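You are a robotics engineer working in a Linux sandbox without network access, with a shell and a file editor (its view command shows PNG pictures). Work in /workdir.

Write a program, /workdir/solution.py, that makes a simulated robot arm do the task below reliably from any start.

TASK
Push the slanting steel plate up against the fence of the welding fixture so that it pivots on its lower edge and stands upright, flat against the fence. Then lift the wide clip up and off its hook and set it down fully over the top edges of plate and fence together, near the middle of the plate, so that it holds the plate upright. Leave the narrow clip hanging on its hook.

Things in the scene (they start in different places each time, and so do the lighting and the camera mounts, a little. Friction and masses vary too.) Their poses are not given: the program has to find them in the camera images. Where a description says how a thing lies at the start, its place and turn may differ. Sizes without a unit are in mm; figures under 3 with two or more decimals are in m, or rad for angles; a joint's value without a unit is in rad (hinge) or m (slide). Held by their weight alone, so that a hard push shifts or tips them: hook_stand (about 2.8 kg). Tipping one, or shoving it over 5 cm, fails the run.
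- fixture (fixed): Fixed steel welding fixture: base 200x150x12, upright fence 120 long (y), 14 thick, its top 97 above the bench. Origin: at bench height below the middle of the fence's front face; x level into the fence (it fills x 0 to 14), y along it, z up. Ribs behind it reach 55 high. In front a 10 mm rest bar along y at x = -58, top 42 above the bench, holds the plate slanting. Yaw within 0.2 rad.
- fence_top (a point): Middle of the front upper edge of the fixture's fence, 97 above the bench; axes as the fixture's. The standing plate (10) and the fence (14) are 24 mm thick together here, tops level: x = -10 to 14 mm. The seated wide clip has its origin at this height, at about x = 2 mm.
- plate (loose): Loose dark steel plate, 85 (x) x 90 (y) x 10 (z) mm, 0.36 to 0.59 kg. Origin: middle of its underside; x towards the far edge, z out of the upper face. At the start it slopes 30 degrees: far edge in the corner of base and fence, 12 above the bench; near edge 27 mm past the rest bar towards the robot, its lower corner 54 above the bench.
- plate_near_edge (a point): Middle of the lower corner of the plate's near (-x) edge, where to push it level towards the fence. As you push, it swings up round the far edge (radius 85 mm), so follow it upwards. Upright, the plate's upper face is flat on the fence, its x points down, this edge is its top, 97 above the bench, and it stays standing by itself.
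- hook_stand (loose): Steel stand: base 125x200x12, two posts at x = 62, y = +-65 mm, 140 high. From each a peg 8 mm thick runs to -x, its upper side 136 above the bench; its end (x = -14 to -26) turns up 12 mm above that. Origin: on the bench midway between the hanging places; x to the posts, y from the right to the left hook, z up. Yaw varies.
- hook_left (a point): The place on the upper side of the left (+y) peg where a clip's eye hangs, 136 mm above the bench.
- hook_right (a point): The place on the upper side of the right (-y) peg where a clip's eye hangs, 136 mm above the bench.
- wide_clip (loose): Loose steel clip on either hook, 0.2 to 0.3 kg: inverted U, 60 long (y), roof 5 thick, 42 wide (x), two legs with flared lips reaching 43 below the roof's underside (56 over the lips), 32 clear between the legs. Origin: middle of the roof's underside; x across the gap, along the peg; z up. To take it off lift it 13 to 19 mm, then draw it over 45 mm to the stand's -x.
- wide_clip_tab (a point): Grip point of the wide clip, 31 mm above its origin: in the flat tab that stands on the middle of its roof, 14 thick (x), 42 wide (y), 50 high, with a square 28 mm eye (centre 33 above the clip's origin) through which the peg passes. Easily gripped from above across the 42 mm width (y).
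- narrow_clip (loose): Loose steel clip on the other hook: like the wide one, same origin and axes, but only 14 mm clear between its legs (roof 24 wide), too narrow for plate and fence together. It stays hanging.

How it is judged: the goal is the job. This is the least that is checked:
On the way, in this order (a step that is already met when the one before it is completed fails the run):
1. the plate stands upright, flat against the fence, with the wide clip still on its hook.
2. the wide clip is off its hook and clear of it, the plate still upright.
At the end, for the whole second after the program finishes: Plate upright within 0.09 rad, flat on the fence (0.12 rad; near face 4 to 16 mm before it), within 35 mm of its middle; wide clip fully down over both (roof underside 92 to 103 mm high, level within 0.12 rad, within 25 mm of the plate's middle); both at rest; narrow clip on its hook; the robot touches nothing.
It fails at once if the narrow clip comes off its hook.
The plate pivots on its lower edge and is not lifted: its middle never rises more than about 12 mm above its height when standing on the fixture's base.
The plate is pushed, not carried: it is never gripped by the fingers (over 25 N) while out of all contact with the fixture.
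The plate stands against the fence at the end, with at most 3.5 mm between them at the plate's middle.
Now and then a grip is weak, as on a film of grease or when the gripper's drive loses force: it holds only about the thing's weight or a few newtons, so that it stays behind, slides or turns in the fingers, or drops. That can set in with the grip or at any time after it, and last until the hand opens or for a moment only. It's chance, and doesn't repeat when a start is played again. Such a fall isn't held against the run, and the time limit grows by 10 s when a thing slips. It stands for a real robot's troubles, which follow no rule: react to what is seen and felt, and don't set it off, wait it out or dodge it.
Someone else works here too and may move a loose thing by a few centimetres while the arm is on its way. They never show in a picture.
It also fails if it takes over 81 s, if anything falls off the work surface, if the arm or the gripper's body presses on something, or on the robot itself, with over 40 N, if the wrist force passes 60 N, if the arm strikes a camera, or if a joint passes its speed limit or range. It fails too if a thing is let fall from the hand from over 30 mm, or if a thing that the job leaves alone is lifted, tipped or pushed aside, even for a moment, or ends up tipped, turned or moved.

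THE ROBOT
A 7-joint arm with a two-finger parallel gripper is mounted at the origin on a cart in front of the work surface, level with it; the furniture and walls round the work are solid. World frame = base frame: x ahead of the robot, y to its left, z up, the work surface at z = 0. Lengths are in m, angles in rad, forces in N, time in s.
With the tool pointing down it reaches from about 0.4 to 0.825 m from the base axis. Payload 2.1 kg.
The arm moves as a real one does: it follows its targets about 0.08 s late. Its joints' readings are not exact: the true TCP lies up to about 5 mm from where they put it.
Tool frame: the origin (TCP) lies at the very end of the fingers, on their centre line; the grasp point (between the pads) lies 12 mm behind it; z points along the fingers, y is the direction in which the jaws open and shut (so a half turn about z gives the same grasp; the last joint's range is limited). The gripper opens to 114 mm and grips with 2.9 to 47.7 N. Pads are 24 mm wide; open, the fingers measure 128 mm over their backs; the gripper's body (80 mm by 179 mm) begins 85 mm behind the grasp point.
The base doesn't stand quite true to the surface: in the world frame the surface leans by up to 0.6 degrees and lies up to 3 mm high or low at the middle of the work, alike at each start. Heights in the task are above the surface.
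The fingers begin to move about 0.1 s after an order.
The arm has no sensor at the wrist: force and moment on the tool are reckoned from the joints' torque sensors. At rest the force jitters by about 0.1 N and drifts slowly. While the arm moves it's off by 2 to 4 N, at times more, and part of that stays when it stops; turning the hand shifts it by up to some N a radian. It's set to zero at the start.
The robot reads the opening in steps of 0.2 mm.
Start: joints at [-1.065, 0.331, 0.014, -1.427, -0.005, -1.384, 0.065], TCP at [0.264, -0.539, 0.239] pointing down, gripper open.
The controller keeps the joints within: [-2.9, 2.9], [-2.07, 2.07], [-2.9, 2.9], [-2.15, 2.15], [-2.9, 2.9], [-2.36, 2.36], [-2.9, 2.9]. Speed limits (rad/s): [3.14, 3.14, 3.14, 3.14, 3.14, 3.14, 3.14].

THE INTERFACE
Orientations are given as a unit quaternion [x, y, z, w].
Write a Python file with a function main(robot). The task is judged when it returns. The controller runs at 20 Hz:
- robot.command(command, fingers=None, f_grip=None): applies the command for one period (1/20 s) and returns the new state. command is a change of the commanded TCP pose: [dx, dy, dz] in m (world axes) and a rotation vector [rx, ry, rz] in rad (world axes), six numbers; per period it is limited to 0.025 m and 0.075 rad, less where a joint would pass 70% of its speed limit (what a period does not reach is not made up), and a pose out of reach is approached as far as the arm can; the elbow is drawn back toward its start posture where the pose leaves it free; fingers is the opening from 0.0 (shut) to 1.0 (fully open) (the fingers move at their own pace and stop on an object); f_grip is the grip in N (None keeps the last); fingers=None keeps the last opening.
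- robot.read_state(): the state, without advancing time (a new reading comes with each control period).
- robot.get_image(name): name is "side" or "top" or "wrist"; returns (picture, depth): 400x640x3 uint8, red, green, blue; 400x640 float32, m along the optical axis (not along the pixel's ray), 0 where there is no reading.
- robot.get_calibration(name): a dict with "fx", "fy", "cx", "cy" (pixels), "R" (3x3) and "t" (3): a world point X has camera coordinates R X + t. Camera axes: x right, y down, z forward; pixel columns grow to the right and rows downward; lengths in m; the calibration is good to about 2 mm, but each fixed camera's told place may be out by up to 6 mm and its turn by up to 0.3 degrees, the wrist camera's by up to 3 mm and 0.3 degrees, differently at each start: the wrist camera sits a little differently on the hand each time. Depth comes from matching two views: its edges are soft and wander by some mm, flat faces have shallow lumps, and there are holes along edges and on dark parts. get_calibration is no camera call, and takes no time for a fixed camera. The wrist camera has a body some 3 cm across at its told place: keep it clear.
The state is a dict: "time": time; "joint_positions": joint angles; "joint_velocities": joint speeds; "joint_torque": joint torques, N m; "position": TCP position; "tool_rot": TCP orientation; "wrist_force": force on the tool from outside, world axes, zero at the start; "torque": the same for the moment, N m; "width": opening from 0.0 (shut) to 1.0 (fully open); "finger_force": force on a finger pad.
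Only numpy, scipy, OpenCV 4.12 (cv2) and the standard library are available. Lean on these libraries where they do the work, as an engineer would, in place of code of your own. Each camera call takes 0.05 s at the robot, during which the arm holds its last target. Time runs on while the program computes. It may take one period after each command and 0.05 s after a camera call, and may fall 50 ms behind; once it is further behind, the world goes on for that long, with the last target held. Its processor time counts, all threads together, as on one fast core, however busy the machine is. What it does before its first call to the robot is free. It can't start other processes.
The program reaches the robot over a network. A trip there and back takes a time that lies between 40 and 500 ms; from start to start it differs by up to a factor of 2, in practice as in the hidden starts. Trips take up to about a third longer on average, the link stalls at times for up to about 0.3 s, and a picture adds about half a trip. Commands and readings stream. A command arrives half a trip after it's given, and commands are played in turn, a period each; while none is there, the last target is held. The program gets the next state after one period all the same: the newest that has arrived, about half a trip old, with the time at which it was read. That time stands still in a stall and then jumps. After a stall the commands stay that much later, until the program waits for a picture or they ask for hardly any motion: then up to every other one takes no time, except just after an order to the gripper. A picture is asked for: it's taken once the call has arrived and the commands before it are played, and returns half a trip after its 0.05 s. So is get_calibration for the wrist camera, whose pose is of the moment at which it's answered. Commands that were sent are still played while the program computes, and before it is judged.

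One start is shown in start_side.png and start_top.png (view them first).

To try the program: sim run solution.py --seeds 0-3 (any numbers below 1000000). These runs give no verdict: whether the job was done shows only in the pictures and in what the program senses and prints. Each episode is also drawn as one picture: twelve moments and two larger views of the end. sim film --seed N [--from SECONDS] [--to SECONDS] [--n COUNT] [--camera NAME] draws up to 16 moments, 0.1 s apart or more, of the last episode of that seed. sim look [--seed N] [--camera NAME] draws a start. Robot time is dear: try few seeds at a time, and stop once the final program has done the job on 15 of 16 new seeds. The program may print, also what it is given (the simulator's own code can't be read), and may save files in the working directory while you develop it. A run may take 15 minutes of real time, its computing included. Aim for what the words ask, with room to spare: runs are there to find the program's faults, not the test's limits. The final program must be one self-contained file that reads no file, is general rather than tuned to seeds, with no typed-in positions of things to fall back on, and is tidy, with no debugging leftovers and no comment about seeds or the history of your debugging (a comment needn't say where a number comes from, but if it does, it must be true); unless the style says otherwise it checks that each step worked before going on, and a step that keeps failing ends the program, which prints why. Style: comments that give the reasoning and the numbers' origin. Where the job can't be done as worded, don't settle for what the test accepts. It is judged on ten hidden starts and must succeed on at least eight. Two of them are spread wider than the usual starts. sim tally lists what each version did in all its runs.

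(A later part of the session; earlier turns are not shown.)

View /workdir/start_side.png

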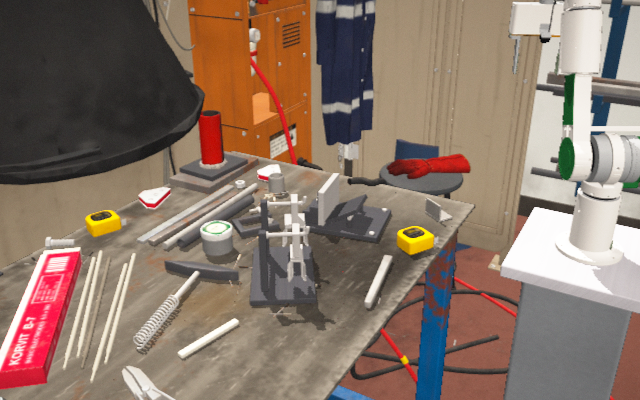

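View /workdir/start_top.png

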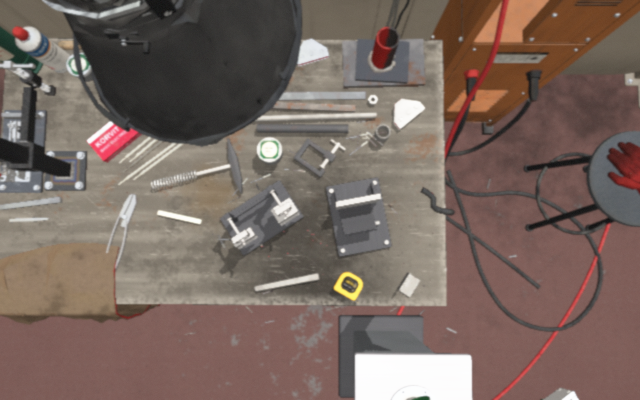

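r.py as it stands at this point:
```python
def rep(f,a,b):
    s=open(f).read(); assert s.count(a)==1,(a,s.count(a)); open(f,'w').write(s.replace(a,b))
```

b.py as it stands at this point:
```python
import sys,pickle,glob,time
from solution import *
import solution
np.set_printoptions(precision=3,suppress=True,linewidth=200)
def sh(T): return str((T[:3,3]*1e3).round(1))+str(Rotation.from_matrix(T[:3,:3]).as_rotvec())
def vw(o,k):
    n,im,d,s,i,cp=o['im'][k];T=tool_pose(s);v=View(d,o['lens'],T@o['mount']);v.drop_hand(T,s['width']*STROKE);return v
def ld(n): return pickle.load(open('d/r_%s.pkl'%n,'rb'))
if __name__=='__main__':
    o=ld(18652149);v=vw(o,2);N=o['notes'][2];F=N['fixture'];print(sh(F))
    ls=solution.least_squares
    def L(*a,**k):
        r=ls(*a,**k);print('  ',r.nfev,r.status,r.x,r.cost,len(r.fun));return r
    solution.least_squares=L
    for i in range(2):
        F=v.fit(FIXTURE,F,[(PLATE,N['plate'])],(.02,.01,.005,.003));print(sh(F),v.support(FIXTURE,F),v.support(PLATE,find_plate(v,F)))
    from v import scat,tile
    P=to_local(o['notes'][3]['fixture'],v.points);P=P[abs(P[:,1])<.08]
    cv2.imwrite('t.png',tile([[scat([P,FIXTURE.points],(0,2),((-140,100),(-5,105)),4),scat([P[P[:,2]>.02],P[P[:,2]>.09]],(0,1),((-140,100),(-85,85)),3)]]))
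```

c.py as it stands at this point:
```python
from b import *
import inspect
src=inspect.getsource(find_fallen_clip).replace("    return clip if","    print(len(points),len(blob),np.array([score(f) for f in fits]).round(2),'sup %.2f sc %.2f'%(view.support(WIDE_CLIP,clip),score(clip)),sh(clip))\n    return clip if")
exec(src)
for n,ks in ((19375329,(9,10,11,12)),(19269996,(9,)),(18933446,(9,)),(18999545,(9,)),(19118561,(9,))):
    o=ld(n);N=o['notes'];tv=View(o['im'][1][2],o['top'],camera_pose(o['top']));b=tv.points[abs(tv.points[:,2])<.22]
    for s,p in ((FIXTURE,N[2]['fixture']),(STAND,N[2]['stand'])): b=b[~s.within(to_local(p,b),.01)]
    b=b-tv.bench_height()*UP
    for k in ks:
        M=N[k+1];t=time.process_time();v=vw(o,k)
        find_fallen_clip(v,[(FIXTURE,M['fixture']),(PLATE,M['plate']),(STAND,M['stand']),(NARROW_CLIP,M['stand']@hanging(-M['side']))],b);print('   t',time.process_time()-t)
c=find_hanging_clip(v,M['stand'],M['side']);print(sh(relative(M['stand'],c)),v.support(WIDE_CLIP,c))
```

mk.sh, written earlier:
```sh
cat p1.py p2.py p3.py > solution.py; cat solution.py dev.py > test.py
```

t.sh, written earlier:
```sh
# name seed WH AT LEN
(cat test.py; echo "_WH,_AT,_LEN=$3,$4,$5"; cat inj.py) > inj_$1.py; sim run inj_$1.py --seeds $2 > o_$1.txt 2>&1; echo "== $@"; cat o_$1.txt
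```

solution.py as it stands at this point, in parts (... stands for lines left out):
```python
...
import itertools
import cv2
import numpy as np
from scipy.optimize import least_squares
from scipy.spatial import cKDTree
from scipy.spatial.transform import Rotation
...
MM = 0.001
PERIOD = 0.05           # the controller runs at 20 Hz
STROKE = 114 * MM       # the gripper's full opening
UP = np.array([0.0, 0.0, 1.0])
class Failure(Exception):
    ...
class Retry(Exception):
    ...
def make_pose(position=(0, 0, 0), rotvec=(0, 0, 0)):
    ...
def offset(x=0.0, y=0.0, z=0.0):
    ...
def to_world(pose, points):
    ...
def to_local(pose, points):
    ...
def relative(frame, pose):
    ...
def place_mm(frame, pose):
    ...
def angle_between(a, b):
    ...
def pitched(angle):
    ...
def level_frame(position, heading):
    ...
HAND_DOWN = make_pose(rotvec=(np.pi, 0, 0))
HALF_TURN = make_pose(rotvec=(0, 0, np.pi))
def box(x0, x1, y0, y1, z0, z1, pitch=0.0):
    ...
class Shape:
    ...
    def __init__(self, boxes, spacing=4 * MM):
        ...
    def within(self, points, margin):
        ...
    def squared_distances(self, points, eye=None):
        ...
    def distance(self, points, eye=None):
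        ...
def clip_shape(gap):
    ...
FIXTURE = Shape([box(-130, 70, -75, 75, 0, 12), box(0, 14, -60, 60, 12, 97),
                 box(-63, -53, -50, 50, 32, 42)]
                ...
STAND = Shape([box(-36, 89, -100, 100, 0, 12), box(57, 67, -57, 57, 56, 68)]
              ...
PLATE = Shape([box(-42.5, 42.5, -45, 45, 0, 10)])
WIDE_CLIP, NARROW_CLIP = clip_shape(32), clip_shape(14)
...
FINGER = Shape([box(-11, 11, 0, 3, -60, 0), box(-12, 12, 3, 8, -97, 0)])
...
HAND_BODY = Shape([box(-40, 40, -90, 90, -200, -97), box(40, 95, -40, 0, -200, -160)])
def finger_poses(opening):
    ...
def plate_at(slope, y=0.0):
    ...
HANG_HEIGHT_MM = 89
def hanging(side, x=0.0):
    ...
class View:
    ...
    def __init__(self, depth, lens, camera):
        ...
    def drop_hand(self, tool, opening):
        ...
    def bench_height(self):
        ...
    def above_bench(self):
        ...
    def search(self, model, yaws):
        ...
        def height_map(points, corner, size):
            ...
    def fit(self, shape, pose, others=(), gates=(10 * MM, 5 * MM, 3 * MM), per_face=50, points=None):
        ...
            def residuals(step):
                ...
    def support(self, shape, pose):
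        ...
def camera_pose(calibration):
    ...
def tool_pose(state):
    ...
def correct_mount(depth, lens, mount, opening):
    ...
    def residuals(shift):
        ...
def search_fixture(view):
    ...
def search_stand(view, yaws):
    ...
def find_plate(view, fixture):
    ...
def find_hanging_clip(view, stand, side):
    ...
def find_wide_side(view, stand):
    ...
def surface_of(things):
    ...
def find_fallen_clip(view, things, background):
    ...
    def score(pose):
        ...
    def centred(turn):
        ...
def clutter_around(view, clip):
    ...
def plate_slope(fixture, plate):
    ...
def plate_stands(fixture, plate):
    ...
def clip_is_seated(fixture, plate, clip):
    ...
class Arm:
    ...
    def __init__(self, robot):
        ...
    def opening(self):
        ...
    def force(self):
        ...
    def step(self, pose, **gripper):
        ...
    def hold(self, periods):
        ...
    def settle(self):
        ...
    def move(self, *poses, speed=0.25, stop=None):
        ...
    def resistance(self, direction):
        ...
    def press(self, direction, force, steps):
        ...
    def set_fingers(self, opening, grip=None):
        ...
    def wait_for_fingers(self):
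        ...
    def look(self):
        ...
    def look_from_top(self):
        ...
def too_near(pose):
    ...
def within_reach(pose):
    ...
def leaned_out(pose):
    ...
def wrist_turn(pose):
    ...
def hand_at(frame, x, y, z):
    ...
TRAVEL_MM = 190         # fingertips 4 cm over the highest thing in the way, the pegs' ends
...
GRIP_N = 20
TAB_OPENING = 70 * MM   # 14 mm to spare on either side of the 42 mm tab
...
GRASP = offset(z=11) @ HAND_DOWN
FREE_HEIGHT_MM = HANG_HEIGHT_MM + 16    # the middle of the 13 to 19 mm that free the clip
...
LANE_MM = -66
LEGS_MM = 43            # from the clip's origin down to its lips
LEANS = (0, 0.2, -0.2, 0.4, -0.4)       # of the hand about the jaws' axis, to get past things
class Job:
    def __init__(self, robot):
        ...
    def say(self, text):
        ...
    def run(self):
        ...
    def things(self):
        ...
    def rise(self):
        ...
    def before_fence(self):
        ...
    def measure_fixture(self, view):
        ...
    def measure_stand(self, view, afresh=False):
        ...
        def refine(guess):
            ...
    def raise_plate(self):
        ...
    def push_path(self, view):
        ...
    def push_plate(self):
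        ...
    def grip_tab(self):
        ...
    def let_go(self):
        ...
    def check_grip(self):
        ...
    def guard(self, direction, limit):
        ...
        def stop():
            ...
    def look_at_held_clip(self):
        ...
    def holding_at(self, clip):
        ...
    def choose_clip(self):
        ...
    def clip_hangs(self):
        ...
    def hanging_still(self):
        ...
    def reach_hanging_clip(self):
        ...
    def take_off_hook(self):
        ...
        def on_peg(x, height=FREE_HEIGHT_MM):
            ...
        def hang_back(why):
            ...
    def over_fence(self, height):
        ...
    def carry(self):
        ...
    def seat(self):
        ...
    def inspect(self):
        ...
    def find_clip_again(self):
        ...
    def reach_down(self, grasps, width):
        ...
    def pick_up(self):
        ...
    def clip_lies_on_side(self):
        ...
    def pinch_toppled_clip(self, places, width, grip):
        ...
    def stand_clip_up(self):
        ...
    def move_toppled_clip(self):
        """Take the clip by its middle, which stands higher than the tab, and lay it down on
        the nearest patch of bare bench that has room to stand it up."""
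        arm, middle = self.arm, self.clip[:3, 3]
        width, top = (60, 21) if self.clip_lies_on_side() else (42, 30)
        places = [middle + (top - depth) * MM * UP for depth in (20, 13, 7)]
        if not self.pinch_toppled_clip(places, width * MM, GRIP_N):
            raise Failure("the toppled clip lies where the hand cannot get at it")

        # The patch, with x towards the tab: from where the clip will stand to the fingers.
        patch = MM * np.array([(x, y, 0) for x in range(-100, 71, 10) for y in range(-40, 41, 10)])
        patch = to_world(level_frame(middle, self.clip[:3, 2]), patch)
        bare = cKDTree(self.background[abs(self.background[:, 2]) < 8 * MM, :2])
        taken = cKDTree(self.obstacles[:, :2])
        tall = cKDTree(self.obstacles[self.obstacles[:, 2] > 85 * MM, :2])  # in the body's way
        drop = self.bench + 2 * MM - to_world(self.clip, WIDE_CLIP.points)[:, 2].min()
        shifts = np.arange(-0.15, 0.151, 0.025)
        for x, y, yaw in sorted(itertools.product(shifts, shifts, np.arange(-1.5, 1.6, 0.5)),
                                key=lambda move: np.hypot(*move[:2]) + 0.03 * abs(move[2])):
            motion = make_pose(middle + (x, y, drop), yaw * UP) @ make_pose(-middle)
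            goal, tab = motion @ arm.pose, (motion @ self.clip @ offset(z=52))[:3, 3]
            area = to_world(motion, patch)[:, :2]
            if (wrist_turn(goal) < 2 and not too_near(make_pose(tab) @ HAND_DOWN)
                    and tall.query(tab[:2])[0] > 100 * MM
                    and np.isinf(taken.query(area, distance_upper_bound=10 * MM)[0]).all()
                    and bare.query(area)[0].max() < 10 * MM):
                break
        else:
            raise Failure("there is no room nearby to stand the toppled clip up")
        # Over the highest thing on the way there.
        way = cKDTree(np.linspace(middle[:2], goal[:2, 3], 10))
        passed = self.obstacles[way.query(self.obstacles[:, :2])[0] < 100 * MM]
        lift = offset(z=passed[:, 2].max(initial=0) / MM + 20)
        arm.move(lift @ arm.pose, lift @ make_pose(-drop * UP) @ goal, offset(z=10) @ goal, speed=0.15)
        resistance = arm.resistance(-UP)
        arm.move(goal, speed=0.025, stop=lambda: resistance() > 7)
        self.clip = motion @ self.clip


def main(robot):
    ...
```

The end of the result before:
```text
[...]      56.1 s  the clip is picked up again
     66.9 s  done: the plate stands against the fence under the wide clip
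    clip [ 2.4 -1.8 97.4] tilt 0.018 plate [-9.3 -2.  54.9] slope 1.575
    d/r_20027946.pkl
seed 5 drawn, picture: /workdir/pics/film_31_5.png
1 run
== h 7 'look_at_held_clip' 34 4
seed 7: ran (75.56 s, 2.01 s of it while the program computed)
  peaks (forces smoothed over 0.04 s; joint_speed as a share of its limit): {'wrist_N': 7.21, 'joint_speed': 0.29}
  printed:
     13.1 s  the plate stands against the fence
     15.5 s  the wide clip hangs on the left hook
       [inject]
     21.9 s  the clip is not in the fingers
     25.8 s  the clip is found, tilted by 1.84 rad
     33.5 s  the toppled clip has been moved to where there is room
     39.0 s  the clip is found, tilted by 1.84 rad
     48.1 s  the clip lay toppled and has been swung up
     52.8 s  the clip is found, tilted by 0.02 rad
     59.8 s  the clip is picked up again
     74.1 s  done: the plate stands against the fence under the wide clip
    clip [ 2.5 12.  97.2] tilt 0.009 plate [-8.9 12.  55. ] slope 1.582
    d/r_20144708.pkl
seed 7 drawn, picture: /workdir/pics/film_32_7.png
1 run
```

```bash
cd /workdir; python3 - <<'E'
from r import rep
rep('p3.py','''(20, 13, 7)]
''','''(20, 13, 7)]
        # Hemmed in up to that height, it is taken by the upper leg alone, next to the roof.
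        places.append(middle + MM * ((top - 4) * UP - 10 * self.clip[:3, 2]))
''')
E
sh mk.sh; cat > c.py <<'E'
from b import *
rng=np.random.default_rng(1);E=[]
for f in sorted(glob.glob('d/r_*'))[:10]:
    o=pickle.load(open(f,'rb'));N=o['notes']
    for k in (5,6):
        v=vw(o,k);S=N[k+1]['stand'];side=N[k+1]['side'];C=find_hanging_clip(v,S,side)
        for i in range(10):
            j=Job.__new__(Job);a=rng.uniform(0,6.3);r=rng.uniform(.005,.055)
            j.stand=S@make_pose((r*np.cos(a),r*np.sin(a),0),UP*rng.uniform(-.25,.25)*(i%2));j.measure_stand(v,k==5)
            c=find_hanging_clip(v,j.stand,side)
            E.append([np.linalg.norm(place_mm(S,j.stand)),np.linalg.norm(place_mm(C,c)),k==6 or find_wide_side(v,j.stand)==side])
            if E[-1][0]>3: print(f,k,r,a,E[-1],v.support(STAND,j.stand))
E=np.array(E);print(E.max(0),E.min(0),E.mean(0))
E
python3 c.py; sh t.sh c 2 "((-10,-200,52),-1.3,(0,0.8,0))" None 0; awk 'length>105' solution.py; sed -n '/the job$/,/after a slip/p' solution.py
```

```text
[2.335 0.312 1.   ] [0.032 0.    1.   ] [0.401 0.108 1.   ]
== c 2 ((-10,-200,52),-1.3,(0,0.8,0)) None 0
seed 2: ran (79.93 s, 2.43 s of it while the program computed)
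  peaks (forces smoothed over 0.04 s; joint_speed as a share of its limit): {'wrist_N': 10.59, 'joint_speed': 0.39}
  printed:
     13.3 s  the plate stands against the fence
     15.3 s  the wide clip hangs on the right hook
     22.4 s  the wide clip is off its hook
     26.4 s  [inject topple]
     32.1 s  the clip is found, tilted by 1.84 rad
     41.1 s  the toppled clip has been moved to where there is room
     46.5 s  the clip is found, tilted by 1.84 rad
     55.4 s  the clip lay toppled and has been swung up
     60.3 s  the clip is found, tilted by 0.01 rad
     67.3 s  the clip is picked up again
     78.5 s  done: the plate stands against the fence under the wide clip
    clip [ 3.2  7.2 97.1] tilt 0.007 plate [-9.3  7.7 54.8] slope 1.590
    d/r_20362031.pkl
seed 2 drawn, picture: /workdir/pics/film_33_2.png
1 run
# ---------------------------------------------------------------- the job

TRAVEL_MM = 190         # fingertips 4 cm over the highest thing in the way, the pegs' ends
# Ample for a clip of 3 N, yet light enough that in a collision the tab slides in the
# fingers before the wrist feels 60 N: over this link a force is known too late to rely on.
GRIP_N = 20
TAB_OPENING = 70 * MM   # 14 mm to spare on either side of the 42 mm tab
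# The fingertips end 6 mm over the roof, so the pads cover nearly all of the tab.
GRASP = offset(z=11) @ HAND_DOWN
FREE_HEIGHT_MM = HANG_HEIGHT_MM + 16    # the middle of the 13 to 19 mm that free the clip
# This far out along the stand's x, even the lips (28 mm) clear the pegs' ends (-28 mm).
LANE_MM = -66
LEGS_MM = 43            # from the clip's origin down to its lips
LEANS = (0, 0.2, -0.2, 0.4, -0.4)       # of the hand about the jaws' axis, to get past things


class Job:
    def __init__(self, robot):
        self.arm = Arm(robot)
        view = self.arm.look_from_top()
        self.fixture = search_fixture(view)
        self.stand = search_stand(view, np.arange(-1.5, 1.51, 0.075))
        self.plate = self.fixture @ plate_at(np.pi / 6)
        # The bench with its clutter, to tell a fallen clip from what lay there before.
        bench = view.points[abs(view.points[:, 2]) < 0.22]
        for shape, pose in ((FIXTURE, self.fixture), (STAND, self.stand)):
            bench = bench[~shape.within(to_local(pose, bench), 10 * MM)]
        self.background = bench - view.bench_height() * UP
        self.side = None        # the wide clip's hook
        self.clip = None        # where the wide clip was last known to be
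        self.in_hand = None     # its pose in the tool frame while it is held
        self.bench = None       # round a fallen clip: the bench's height ...
        self.obstacles = None   # ... and points on all that stands there

    def say(self, text):
        print(f"{self.arm.state['time']:5.1f} s  {text}")

    def run(self):
        self.raise_plate()
        self.choose_clip()
        for _ in range(6):
            try:
                if self.clip_hangs():
                    self.take_off_hook()
                elif not clip_is_seated(self.fixture, self.plate, self.clip):
                    self.pick_up()
                if self.in_hand is not None:
                    self.carry()
                    self.seat()
                self.inspect()
                self.say("done: the plate stands against the fence under the wide clip")
                return
            except Retry as trouble:
                self.say(trouble)
                self.let_go()
                self.find_clip_again()
        raise Failure("the wide clip could not be set in six tries")

    # ---- keeping track of the scene

    def things(self):
        """All that is known to be there, but for the wide clip."""
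        return [(FIXTURE, self.fixture), (PLATE, self.plate), (STAND, self.stand),
                (NARROW_CLIP, self.stand @ hanging(-self.side))]

    def rise(self):
        """The pose straight above the hand at travel height."""
        return offset(z=max(TRAVEL_MM - self.arm.pose[2, 3] / MM, 0)) @ self.arm.pose

    def before_fence(self):
        """From here the camera, 77 mm ahead of the fingers, sees the front faces too."""
        return hand_at(self.fixture, -125, 0, TRAVEL_MM)

    def measure_fixture(self, view):
        others = [(PLATE, self.plate)] + ([] if self.clip is None else [(WIDE_CLIP, self.clip)])
        self.fixture = view.fit(FIXTURE, self.fixture, others, gates=(8 * MM, 5 * MM, 3 * MM))
        if view.support(FIXTURE, self.fixture) < 0.75:      # a good fit gives 0.9 or more
            raise Failure("the fixture is not seen where it was expected")

    def measure_stand(self, view, afresh=False):
        """Follow the stand, which someone may have moved, and search for it if it is lost."""
        def refine(guess):
            return view.fit(STAND, guess, [(WIDE_CLIP, guess @ hanging(s)) for s in (1, -1)])

        fits = [] if afresh else [refine(self.stand)]
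        if afresh or view.support(STAND, fits[0]) < 0.87:   # a good fit gives about 0.9
            yaw = np.arctan2(self.stand[1, 0], self.stand[0, 0])
            fits.append(refine(search_stand(view, yaw + np.arange(-0.45, 0.46, 0.075))))
        self.stand = max(fits, key=lambda pose: view.support(STAND, pose))
        if view.support(STAND, self.stand) < 0.7:
            raise Failure("the hook stand is not seen where it was expected")

    # ---- the plate

    def raise_plate(self):
        self.arm.set_fingers(30 * MM)       # two fingers apart push the edge without turning it
        self.arm.move(self.rise(), self.before_fence(), speed=0.3)
        view = self.arm.look()
        # The top camera's estimate can be out by as much as the plate is thick, which
        # would make the fence pass for a standing plate. So search again from close by.
        self.fixture = search_fixture(view)
        self.plate = self.fixture @ plate_at(np.pi / 6)
        for pushes in itertools.count():
            self.measure_fixture(view)
            self.plate = find_plate(view, self.fixture)
            if plate_stands(self.fixture, self.plate):
                self.say("the plate stands against the fence")
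                return
            if pushes == 3:
                raise Failure("the plate does not stand after three pushes")
            self.push_plate()
            view = self.arm.look()

    def push_path(self, view):
        """Tool poses that keep the fingers' front sides on the plate's near corner."""
        corner_x, middle, _ = place_mm(self.fixture, self.plate @ offset(x=-42.5))
        # At first the gripper's body (90 mm to either side) is lower than the stand's top.
        # If that is near, push up to 20 mm off the middle, where both fingers still bear.
        x, y, z = to_local(self.fixture, view.points).T / MM
        tall = y[(z > 115) & (x > -160) & (x < 0) & (abs(y) > 60)]
        nearest = tall[abs(tall - middle).argsort()[10]] - middle if len(tall) > 10 else np.inf
        y = middle - np.sign(nearest) * np.clip(100 - abs(nearest), 0, 20)

        # Nearly upright but off the fence, the plate still needs a run-up.
        first = min(plate_slope(self.fixture, self.plate), np.radians(75))
        slopes = np.linspace(first, np.radians(89), 16)     # 89 degrees: 1.5 mm short of upright
        x, _, z = np.array([(plate_at(s) @ offset(x=-42.5))[:3, 3] / MM for s in slopes]).T
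        # Fingers that rose less than the corner would jam the plate into its pivot by
        # friction. So they rise a little more: they reach 17 mm below it at first, then 9.
        z -= np.interp(slopes, np.radians([30, 55]), [17, 9])
        # They come down 16 mm before the corner, and meet it already on the way up.
        x, z = np.r_[min(x[0], corner_x) - 16, x[0] - 4, x], np.r_[z[0] - 6, z[0] - 6, z]
        return [self.fixture @ offset(a - 12, y, b) @ HAND_DOWN     # 12: half a pad
                for a, b in zip(x, z)]

    def push_plate(self):
        arm, forward = self.arm, self.fixture[:3, 0]
        # A second look, with the fingertips still above the edge, is more exact, and
        # shows whether the plate was moved meanwhile.
        arm.move(hand_at(self.fixture, -112, place_mm(self.fixture, self.plate)[1], 110))
        view = arm.look()
        self.measure_fixture(view)
        self.plate = find_plate(view, self.fixture)
        start, *arc = map(leaned_out, self.push_path(view))
        arm.move(offset(z=30) @ start, start, speed=0.12)
        arm.settle()
        # Raising the plate takes about 5 N; 20 N means that it is jammed.
        resistance = arm.resistance(forward)
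        if arm.move(*arc, speed=0.04, stop=lambda: resistance() > 20):
            # From 83 degrees on the plate falls to the fence by itself; this makes sure.
            arm.press(forward, 4, steps=(2.5, 1.5))
            self.plate = self.fixture @ plate_at(np.pi / 2, place_mm(self.fixture, self.plate)[1])
        arm.move(offset(*-25 * forward) @ arm.pose, self.before_fence(), speed=0.2)

    # ---- holding the clip

    def grip_tab(self):
        self.arm.set_fingers(0, GRIP_N)
        self.arm.wait_for_fingers()
        # The jaws centre the tab and square it to themselves; only its pitch is its own.
        tab = relative(self.arm.pose, self.clip @ offset(z=31) @ HAND_DOWN)
        self.in_hand = (make_pose(tab[:3, 3] * (1, 0, 1)) @ pitched(np.arctan2(tab[0, 2], tab[2, 2]))
                        @ HAND_DOWN @ offset(z=-31))
        self.check_grip()

    def let_go(self):
        self.in_hand = None
        # Only 10 mm a side: beside a fallen clip there may be no more room.
        self.arm.set_fingers(max(self.arm.opening, 14 * MM) + 20 * MM)
        self.arm.wait_for_fingers()
        # Back along the fingers until they are off the 50 mm tab, then up.
        self.arm.move(self.arm.pose @ offset(z=-55), speed=0.15)
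        self.arm.move(self.rise())

    def check_grip(self):
        """The fingers close further only if the 42 mm tab has left them."""
        if self.arm.opening < 36 * MM:
            raise Retry("the clip is not in the fingers")
        self.clip = tool_pose(self.arm.state) @ self.in_hand

    def guard(self, direction, limit):
        """A stop condition for moves with the clip: it is lost, or it meets something."""
        resistance = self.arm.resistance(direction)

        def stop():
            self.check_grip()
            return resistance() > limit
        return stop

    def look_at_held_clip(self):
        """See how the clip sits in the fingers: it may have slid along them or turned."""
        view = self.arm.look()
        self.check_grip()
        for shifts, turns in (([0], [0]), ([0, -6, 6, -12, 12], np.arange(-0.6, 0.61, 0.15))):
            guesses = [self.clip @ offset(x, 0, 31 - down) @ pitched(turn) @ offset(z=-31)
                       for down in range(-4, 45, 4) for x in shifts for turn in turns]
            guess = max(guesses, key=lambda pose: view.support(WIDE_CLIP, pose))
            clip = view.fit(WIDE_CLIP, guess, self.things())
            support = view.support(WIDE_CLIP, clip)
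            if support > 0.85:
                break
        if support < 0.6:
            self.arm.settle()
            self.check_grip()       # it may have been falling just then
            raise Failure("the fingers hold something that is not seen to be the wide clip")
        slid = np.linalg.norm(place_mm(self.clip, clip))
        if slid > 3:
            self.say(f"the clip has shifted {slid:.0f} mm in the fingers")
        self.clip, self.in_hand = clip, relative(self.arm.pose, clip)
        return view

    def holding_at(self, clip):
        """The tool pose that brings the held clip to a pose."""
        return clip @ np.linalg.inv(self.in_hand)

    # ---- from the hook to the fence

    def choose_clip(self):
        for _ in range(3):
            # This puts the camera (77 mm ahead, 21 mm to the left) between the two clips.
            self.arm.move(self.rise(), hand_at(self.stand, -55, -21, TRAVEL_MM + 20))
            view = self.arm.look()
            self.measure_stand(view, afresh=True)
            self.side = find_wide_side(view, self.stand)
            if self.side:
                self.clip = find_hanging_clip(view, self.stand, self.side)
                self.say(f"the wide clip hangs on the {'left' if self.side > 0 else 'right'} hook")
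                return
        raise Failure("the wide clip cannot be told from the narrow one")

    def clip_hangs(self):
        """Is the peg through the clip's eye (28 mm square, 33 mm above its origin)?"""
        x, y, z = place_mm(self.stand, self.clip @ offset(z=33))
        return -36 < x < 55 and abs(y - 65 * self.side) < 16 and 115 < z < 160

    def hanging_still(self):
        """The clip may be seen swinging: this is its pose at rest under the top of its eye."""
        return self.stand @ offset(*place_mm(self.stand, self.clip @ offset(z=47))) @ offset(z=-47)

    def reach_hanging_clip(self):
        """Bring the open fingers round the tab. They go down only once a picture from
        straight above finds the clip where the last one did."""
        arm = self.arm
        arm.set_fingers(TAB_OPENING)
        for _ in range(5):
            before = self.hanging_still()
            x, y, _ = place_mm(self.stand, before)
            arm.move(hand_at(self.stand, x, y, 165))        # 17 mm over the peg's end
            view = arm.look()
            self.measure_stand(view)
            self.clip = find_hanging_clip(view, self.stand, self.side)
            if view.support(WIDE_CLIP, self.clip) < 0.7:
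                raise Retry("the wide clip is not on its hook")
            self.clip = self.hanging_still()
            if np.linalg.norm(place_mm(before, self.clip)) > 8:
                self.say("the clip has been moved")
                continue
            grasp = self.clip @ GRASP
            # Near the base the hand leans outwards, so that the elbow can follow the draw.
            for _ in range(8):
                if too_near(offset(*LANE_MM * self.stand[:3, 0]) @ grasp):
                    grasp = grasp @ pitched(0.04)
            resistance = arm.resistance(-UP)
            if arm.move(offset(z=55) @ grasp, grasp, speed=0.06, stop=lambda: resistance() > 10):
                return
            arm.move(self.rise())
        raise Failure("the fingers could not be brought round the clip's tab")

    def take_off_hook(self):
        arm = self.arm
        self.reach_hanging_clip()
        self.grip_tab()
        along = place_mm(self.stand, self.clip)[0]

        def on_peg(x, height=FREE_HEIGHT_MM):
            return self.holding_at(self.stand @ offset(x, 65 * self.side, height))

        def hang_back(why):
            height = place_mm(self.stand, self.clip)[2]
            arm.move(on_peg(along, height), on_peg(along, HANG_HEIGHT_MM + 2), speed=0.04,
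                     stop=self.guard(-UP, 8))
            return Retry(why)

        arm.move(on_peg(along), speed=0.04, stop=self.guard(UP, 12))
        self.look_at_held_clip()
        if abs(place_mm(self.stand, self.clip)[2] - FREE_HEIGHT_MM) > 3:
            raise hang_back("the clip did not rise with the fingers")
        # About 13 N at the peg would tip the stand (27 N, 65 mm from its edge, pulled at
        # 140 mm), so the eye passes the peg's end slowly, until the tab is beyond it.
        stop = self.guard(-self.stand[:3, 0], 7)
        if arm.move(on_peg(along - 3), on_peg(-36), speed=0.025, stop=stop):
            arm.move(on_peg(-50), speed=0.06, stop=self.check_grip)
        else:
            arm.move(offset(*10 * self.stand[:3, 0]) @ arm.pose, speed=0.08)    # ease off
        self.look_at_held_clip()
        if self.clip_hangs():
            raise hang_back("the clip caught on its hook")
        self.say("the wide clip is off its hook")

    def over_fence(self, height):
        """The tool pose with the clip `height` mm above its seat."""
        # The ribs begin 48 mm from the middle and just reach the lips of the 60 mm clip.
        y = np.clip(place_mm(self.fixture, self.plate)[1], -14, 14)
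        return self.holding_at(self.fixture @ offset(2, y, 97 + height))

    def carry(self):
        # The lips arrive 45 mm over the fence: clear of it however far the tab has slid.
        above = self.over_fence(LEGS_MM + 45)
        x, y, z = place_mm(self.stand, self.clip)
        way = np.sign(place_mm(self.stand, self.fixture)[1])
        if x < -20 and y * way < 150:
            # Round the front of the stand, low down and not over the other clip.
            route = [self.holding_at(self.stand @ offset(min(x, LANE_MM), b, FREE_HEIGHT_MM))
                     for b in (y, 150 * way)]
            route.append(offset(*-70 * self.fixture[:3, 0]) @ above)
        else:
            # Straight up until the lips are over the stand's height too, then across.
            top = offset(z=20) @ above
            route = [offset(z=(top[2, 3] - self.arm.pose[2, 3]) / MM) @ self.arm.pose, top]
        self.arm.move(*map(within_reach, route), above, speed=0.2, stop=self.check_grip)

    def seat(self):
        """Lower the clip over plate and fence. It has 4 mm of play each way, so it is
        aimed by pictures that show both it and the fence."""
        arm = self.arm
        for _ in range(3):
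            self.measure_fixture(self.look_at_held_clip())
            # First only the flared lips, with their 10 mm of play, go over the edges.
            arm.move(self.over_fence(LEGS_MM + 20), self.over_fence(LEGS_MM - 3), speed=0.07,
                     stop=self.guard(-UP, 10))
            self.measure_fixture(self.look_at_held_clip())
            height = place_mm(self.fixture, self.clip)[2] - 97
            if height > 2 and arm.move(self.over_fence(height), self.over_fence(1.5), speed=0.035,
                                       stop=self.guard(-UP, 10)):
                arm.press(-UP, 2, steps=(2, 1.5))           # until the edges take its weight
            self.measure_fixture(self.look_at_held_clip())
            if clip_is_seated(self.fixture, self.plate, self.clip):
                self.let_go()
                return
            self.say("the clip did not go down over plate and fence")
            height = place_mm(self.fixture, self.clip)[2] - 97
            arm.move(offset(z=LEGS_MM + 20 - height) @ arm.pose, speed=0.06, stop=self.check_grip)
        raise Failure("the clip does not go down over plate and fence in three tries")

    def inspect(self):
        """A last look from the front, with the hand clear of everything."""
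        self.arm.move(self.rise(), self.before_fence())
        view = self.arm.look()
        self.measure_fixture(view)
        self.clip = view.fit(WIDE_CLIP, self.clip, self.things())
        self.plate = view.fit(PLATE, self.plate, [(FIXTURE, self.fixture), (WIDE_CLIP, self.clip)])
        if (view.support(WIDE_CLIP, self.clip) < 0.7
                or not clip_is_seated(self.fixture, self.plate, self.clip)):
            raise Retry("the clip is not seated")
        if view.support(PLATE, self.plate) < 0.5 or not plate_stands(self.fixture, self.plate):
            raise Failure("the clip is seated, but the plate is not seen flat against the fence")

    # ---- after a slip
```

```bash
cd /workdir; python3 - <<'E'
from r import rep
rep('p3.py','pitched(0.04)','pitched(-0.04)')
rep('p3.py','''            route.append(offset(*-70 * self.fixture[:3, 0]) @ above)
''','''            # It climbs before the plate, or in the lane itself if that ends beside the fence.
            if place_mm(self.fixture, route[-1])[0] < -60:
                route.append(offset(*-70 * self.fixture[:3, 0]) @ above)
            else:
                route[-1][2, 3] = above[2, 3]
''')
rep('p3.py','''# Ample for a clip of 3 N, yet light enough that in a collision the tab slides in the
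# fingers before the wrist feels 60 N: over this link a force is known too late to rely on.
''','''# Ample for a clip of 3 N. With pad friction up to 1.5, a knock makes the tab slide before
# the wrist feels 60 N: over this link a force is known too late to rely on stopping.
''')
E
sh mk.sh; sed 's/< 0.455$/< 0.51/; s/\[0\] < -60:/[0] < -600:/' test.py > inj_l.py; diff test.py inj_l.py; sim run inj_l.py --seeds 1; sim run solution.py --seeds 100-107
```

```text
552c552
<     return np.linalg.norm(pose[:3, 3] - 0.34 * pose[:3, 2] - 0.214 * UP) < 0.455
---
>     return np.linalg.norm(pose[:3, 3] - 0.34 * pose[:3, 2] - 0.214 * UP) < 0.51
898c898
<             if place_mm(self.fixture, route[-1])[0] < -60:
---
>             if place_mm(self.fixture, route[-1])[0] < -600:
seed 1: ran (34.51 s, 0.88 s of it while the program computed)
  peaks (forces smoothed over 0.04 s; joint_speed as a share of its limit): {'wrist_N': 7.46, 'joint_speed': 0.23}
  printed:
     12.7 s  the plate stands against the fence
     14.5 s  the wide clip hangs on the left hook
     21.5 s  the wide clip is off its hook
     33.1 s  done: the plate stands against the fence under the wide clip
    clip [ 2.9 -6.2 96.8] tilt 0.011 plate [-11.3  -6.1  55.1] slope 1.587
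    d/r_20431261.pkl
seed 1 drawn, picture: /workdir/pics/film_34_1.png
1 run
seed 100: ran (35.61 s, 0.95 s of it while the program computed)
  peaks (forces smoothed over 0.04 s; joint_speed as a share of its limit): {'wrist_N': 9.55, 'joint_speed': 0.21}
  printed:
     13.3 s  the plate stands against the fence
     15.3 s  the wide clip hangs on the left hook
     22.4 s  the wide clip is off its hook
     34.2 s  done: the plate stands against the fence under the wide clip
seed 101: ran (35.94 s, 1.03 s of it while the program computed)
  peaks (forces smoothed over 0.04 s; joint_speed as a share of its limit): {'wrist_N': 6.72, 'joint_speed': 0.28}
  printed:
     13.5 s  the plate stands against the fence
     15.4 s  the wide clip hangs on the left hook
     22.6 s  the wide clip is off its hook
     34.5 s  done: the plate stands against the fence under the wide clip
seed 102: ran (34.78 s, 0.84 s of it while the program computed)
  peaks (forces smoothed over 0.04 s; joint_speed as a share of its limit): {'wrist_N': 9.88, 'joint_speed': 0.21}
  printed:
     13.3 s  the plate stands against the fence
     15.0 s  the wide clip hangs on the left hook
     22.1 s  the wide clip is off its hook
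     33.4 s  done: the plate stands against the fence under the wide clip
seed 103: ran (35.7 s, 0.87 s of it while the program computed)
  peaks (forces smoothed over 0.04 s; joint_speed as a share of its limit): {'wrist_N': 8.19, 'joint_speed': 0.23}
  printed:
     13.8 s  the plate stands against the fence
     15.8 s  the wide clip hangs on the right hook
     23.0 s  the clip has shifted 4 mm in the fingers
     23.0 s  the wide clip is off its hook
     34.2 s  done: the plate stands against the fence under the wide clip
seed 104: ran (35.41 s, 0.82 s of it while the program computed)
  peaks (forces smoothed over 0.04 s; joint_speed as a share of its limit): {'wrist_N': 8.91, 'joint_speed': 0.2}
  printed:
     13.2 s  the plate stands against the fence
     15.3 s  the wide clip hangs on the right hook
     22.5 s  the wide clip is off its hook
     34.0 s  done: the plate stands against the fence under the wide clip
seed 105: ran (34.67 s, 0.79 s of it while the program computed)
  peaks (forces smoothed over 0.04 s; joint_speed as a share of its limit): {'wrist_N': 9.71, 'joint_speed': 0.19}
  printed:
     13.2 s  the plate stands against the fence
     15.3 s  the wide clip hangs on the right hook
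     22.4 s  the wide clip is off its hook
     33.3 s  done: the plate stands against the fence under the wide clip
seed 106: ran (36.03 s, 0.84 s of it while the program computed)
  peaks (forces smoothed over 0.04 s; joint_speed as a share of its limit): {'wrist_N': 7.83, 'joint_speed': 0.19}
  printed:
     13.8 s  the plate stands against the fence
     15.7 s  the wide clip hangs on the right hook
     23.1 s  the wide clip is off its hook
     34.6 s  done: the plate stands against the fence under the wide clip
seed 107: ran (37.45 s, 0.93 s of it while the program computed)
  peaks (forces smoothed over 0.04 s; joint_speed as a share of its limit): {'wrist_N': 7.38, 'joint_speed': 0.28}
  printed:
     13.4 s  the plate stands against the fence
     15.8 s  the wide clip hangs on the left hook
     23.3 s  the wide clip is off its hook
     36.0 s  done: the plate stands against the fence under the wide clip
seed 100 drawn, picture: /workdir/pics/film_42_100.png
seed 101 drawn, picture: /workdir/pics/film_42_101.png
seed 102 drawn, picture: /workdir/pics/film_42_102.png
seed 103 drawn, picture: /workdir/pics/film_42_103.png
seed 104 drawn, picture: /workdir/pics/film_42_104.png
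seed 105 drawn, picture: /workdir/pics/film_42_105.png
seed 106 drawn, picture: /workdir/pics/film_42_106.png
seed 107 drawn, picture: /workdir/pics/film_42_107.png
8 run
```

```bash
cd /workdir; sim run solution.py --seeds 108-115; sim tally | tail -4; python3 - <<'E'
import cv2,glob,numpy as np
T=[]
for s in range(100,116):
    im=cv2.imread(glob.glob(f'pics/film_*_{s}.png')[0])[675:]
    im=np.hstack([im[:230,230:440],im[130:360,760:1040]]);cv2.putText(im,str(s),(5,222),0,.7,(0,255,255),2);T.append(im)
cv2.imwrite('t.png',np.vstack([np.hstack(T[i:i+4]) for i in range(0,16,4)]))
E
```

View /workdir/t.png

```text
seed 108: ran (33.77 s, 0.93 s of it while the program computed)
  peaks (forces smoothed over 0.04 s; joint_speed as a share of its limit): {'wrist_N': 8.43, 'joint_speed': 0.18}
  printed:
     12.8 s  the plate stands against the fence
     14.7 s  the wide clip hangs on the right hook
     21.6 s  the wide clip is off its hook
     32.4 s  done: the plate stands against the fence under the wide clip
seed 109: ran (34.74 s, 1.02 s of it while the program computed)
  peaks (forces smoothed over 0.04 s; joint_speed as a share of its limit): {'wrist_N': 11.0, 'joint_speed': 0.19}
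  printed:
     13.5 s  the plate stands against the fence
     15.7 s  the wide clip hangs on the right hook
     22.5 s  the wide clip is off its hook
     33.3 s  done: the plate stands against the fence under the wide clip
seed 110: ran (34.67 s, 0.82 s of it while the program computed)
  peaks (forces smoothed over 0.04 s; joint_speed as a share of its limit): {'wrist_N': 7.13, 'joint_speed': 0.2}
  printed:
     12.6 s  the plate stands against the fence
     15.0 s  the wide clip hangs on the left hook
     21.9 s  the wide clip is off its hook
     33.2 s  done: the plate stands against the fence under the wide clip
seed 111: ran (34.45 s, 0.94 s of it while the program computed)
  peaks (forces smoothed over 0.04 s; joint_speed as a share of its limit): {'wrist_N': 9.87, 'joint_speed': 0.29}
  printed:
     13.2 s  the plate stands against the fence
     15.1 s  the wide clip hangs on the right hook
     22.0 s  the wide clip is off its hook
     33.0 s  done: the plate stands against the fence under the wide clip
seed 112: ran (34.38 s, 0.88 s of it while the program computed)
  peaks (forces smoothed over 0.04 s; joint_speed as a share of its limit): {'wrist_N': 8.35, 'joint_speed': 0.19}
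  printed:
     12.9 s  the plate stands against the fence
     14.9 s  the wide clip hangs on the right hook
     22.1 s  the wide clip is off its hook
     33.0 s  done: the plate stands against the fence under the wide clip
seed 113: ran (35.6 s, 0.97 s of it while the program computed)
  peaks (forces smoothed over 0.04 s; joint_speed as a share of its limit): {'wrist_N': 8.07, 'joint_speed': 0.24}
  printed:
     13.2 s  the plate stands against the fence
     15.7 s  the wide clip hangs on the right hook
     22.6 s  the wide clip is off its hook
     34.2 s  done: the plate stands against the fence under the wide clip
seed 114: ran (35.05 s, 1.04 s of it while the program computed)
  peaks (forces smoothed over 0.04 s; joint_speed as a share of its limit): {'wrist_N': 9.28, 'joint_speed': 0.23}
  printed:
     12.6 s  the plate stands against the fence
     14.9 s  the wide clip hangs on the right hook
     22.1 s  the wide clip is off its hook
     33.6 s  done: the plate stands against the fence under the wide clip
seed 115: ran (36.39 s, 0.83 s of it while the program computed)
  peaks (forces smoothed over 0.04 s; joint_speed as a share of its limit): {'wrist_N': 9.77, 'joint_speed': 0.21}
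  printed:
     13.6 s  the plate stands against the fence
     15.8 s  the wide clip hangs on the left hook
     22.9 s  the wide clip is off its hook
     35.0 s  done: the plate stands against the fence under the wide clip
seed 108 drawn, picture: /workdir/pics/film_50_108.png
seed 109 drawn, picture: /workdir/pics/film_50_109.png
seed 110 drawn, picture: /workdir/pics/film_50_110.png
seed 111 drawn, picture: /workdir/pics/film_50_111.png
seed 112 drawn, picture: /workdir/pics/film_50_112.png
seed 113 drawn, picture: /workdir/pics/film_50_113.png
seed 114 drawn, picture: /workdir/pics/film_50_114.png
seed 115 drawn, picture: /workdir/pics/film_50_115.png
8 run
version 17, inj_h.py: 1 runs, on seeds 7; peak wrist force 7 N, highest fall 30 mm, largest shift of a thing to be left alone 0 mm
version 18, inj_c.py: 1 runs, on seeds 2; peak wrist force 11 N, highest fall 7 mm, largest shift of a thing to be left alone 0 mm
version 19, inj_l.py: 1 runs, on seeds 1; peak wrist force 8 N, highest fall 0 mm, largest shift of a thing to be left alone 0 mm
version 20, solution.py as it stands: 16 runs, on seeds 100-115; peak wrist force 11 N, highest fall 0 mm, largest shift of a thing to be left alone 0 mm
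```

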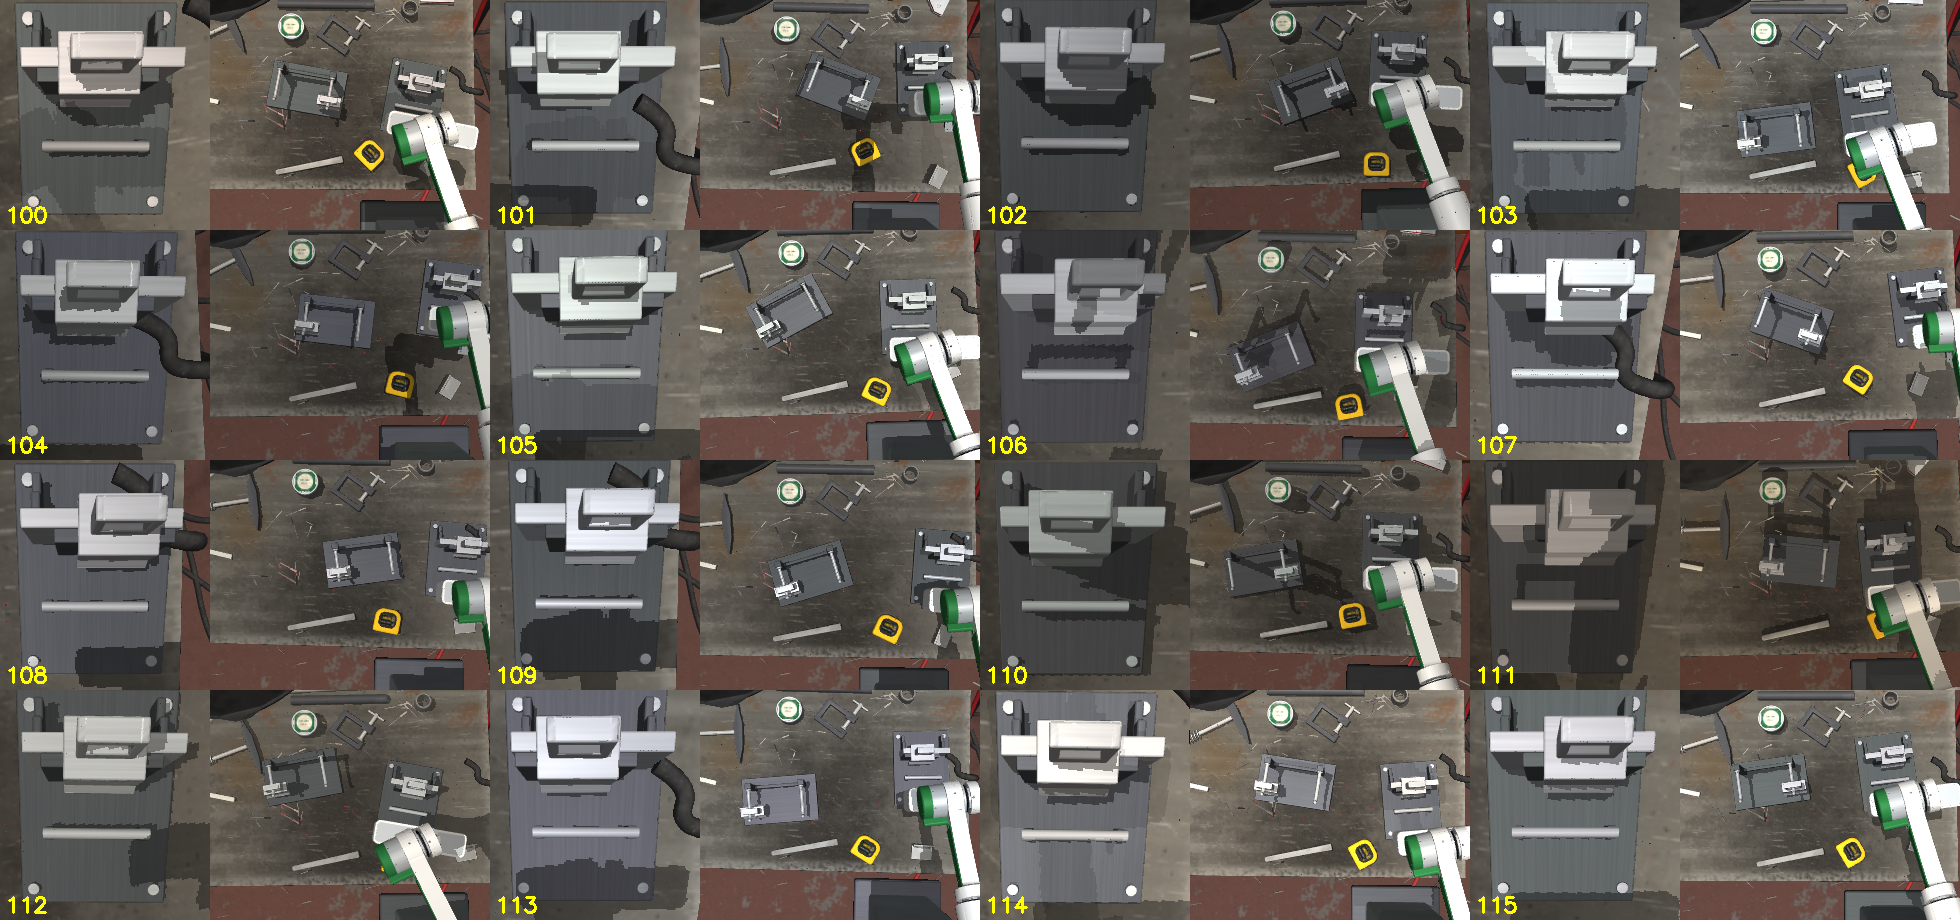

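```bash
cd /workdir; mkdir -p dev; mv a.py b.py c.py c2.py k.py r.py v.py p1.py p2.py p3.py dev.py test.py show.py probe?.py inj*.py o_*.txt *.sh t*.png d dev/; rm -rf __pycache__; ls; grep -nEi 'seed|pickle|open\(|debug' solution.py; sim tally | tail -1
```

```text
dev
pics
solution.py
start_side.png
start_top.png
version 20, solution.py as it stands: 16 runs, on seeds 100-115; peak wrist force 11 N, highest fall 0 mm, largest shift of a thing to be left alone 0 mm
```

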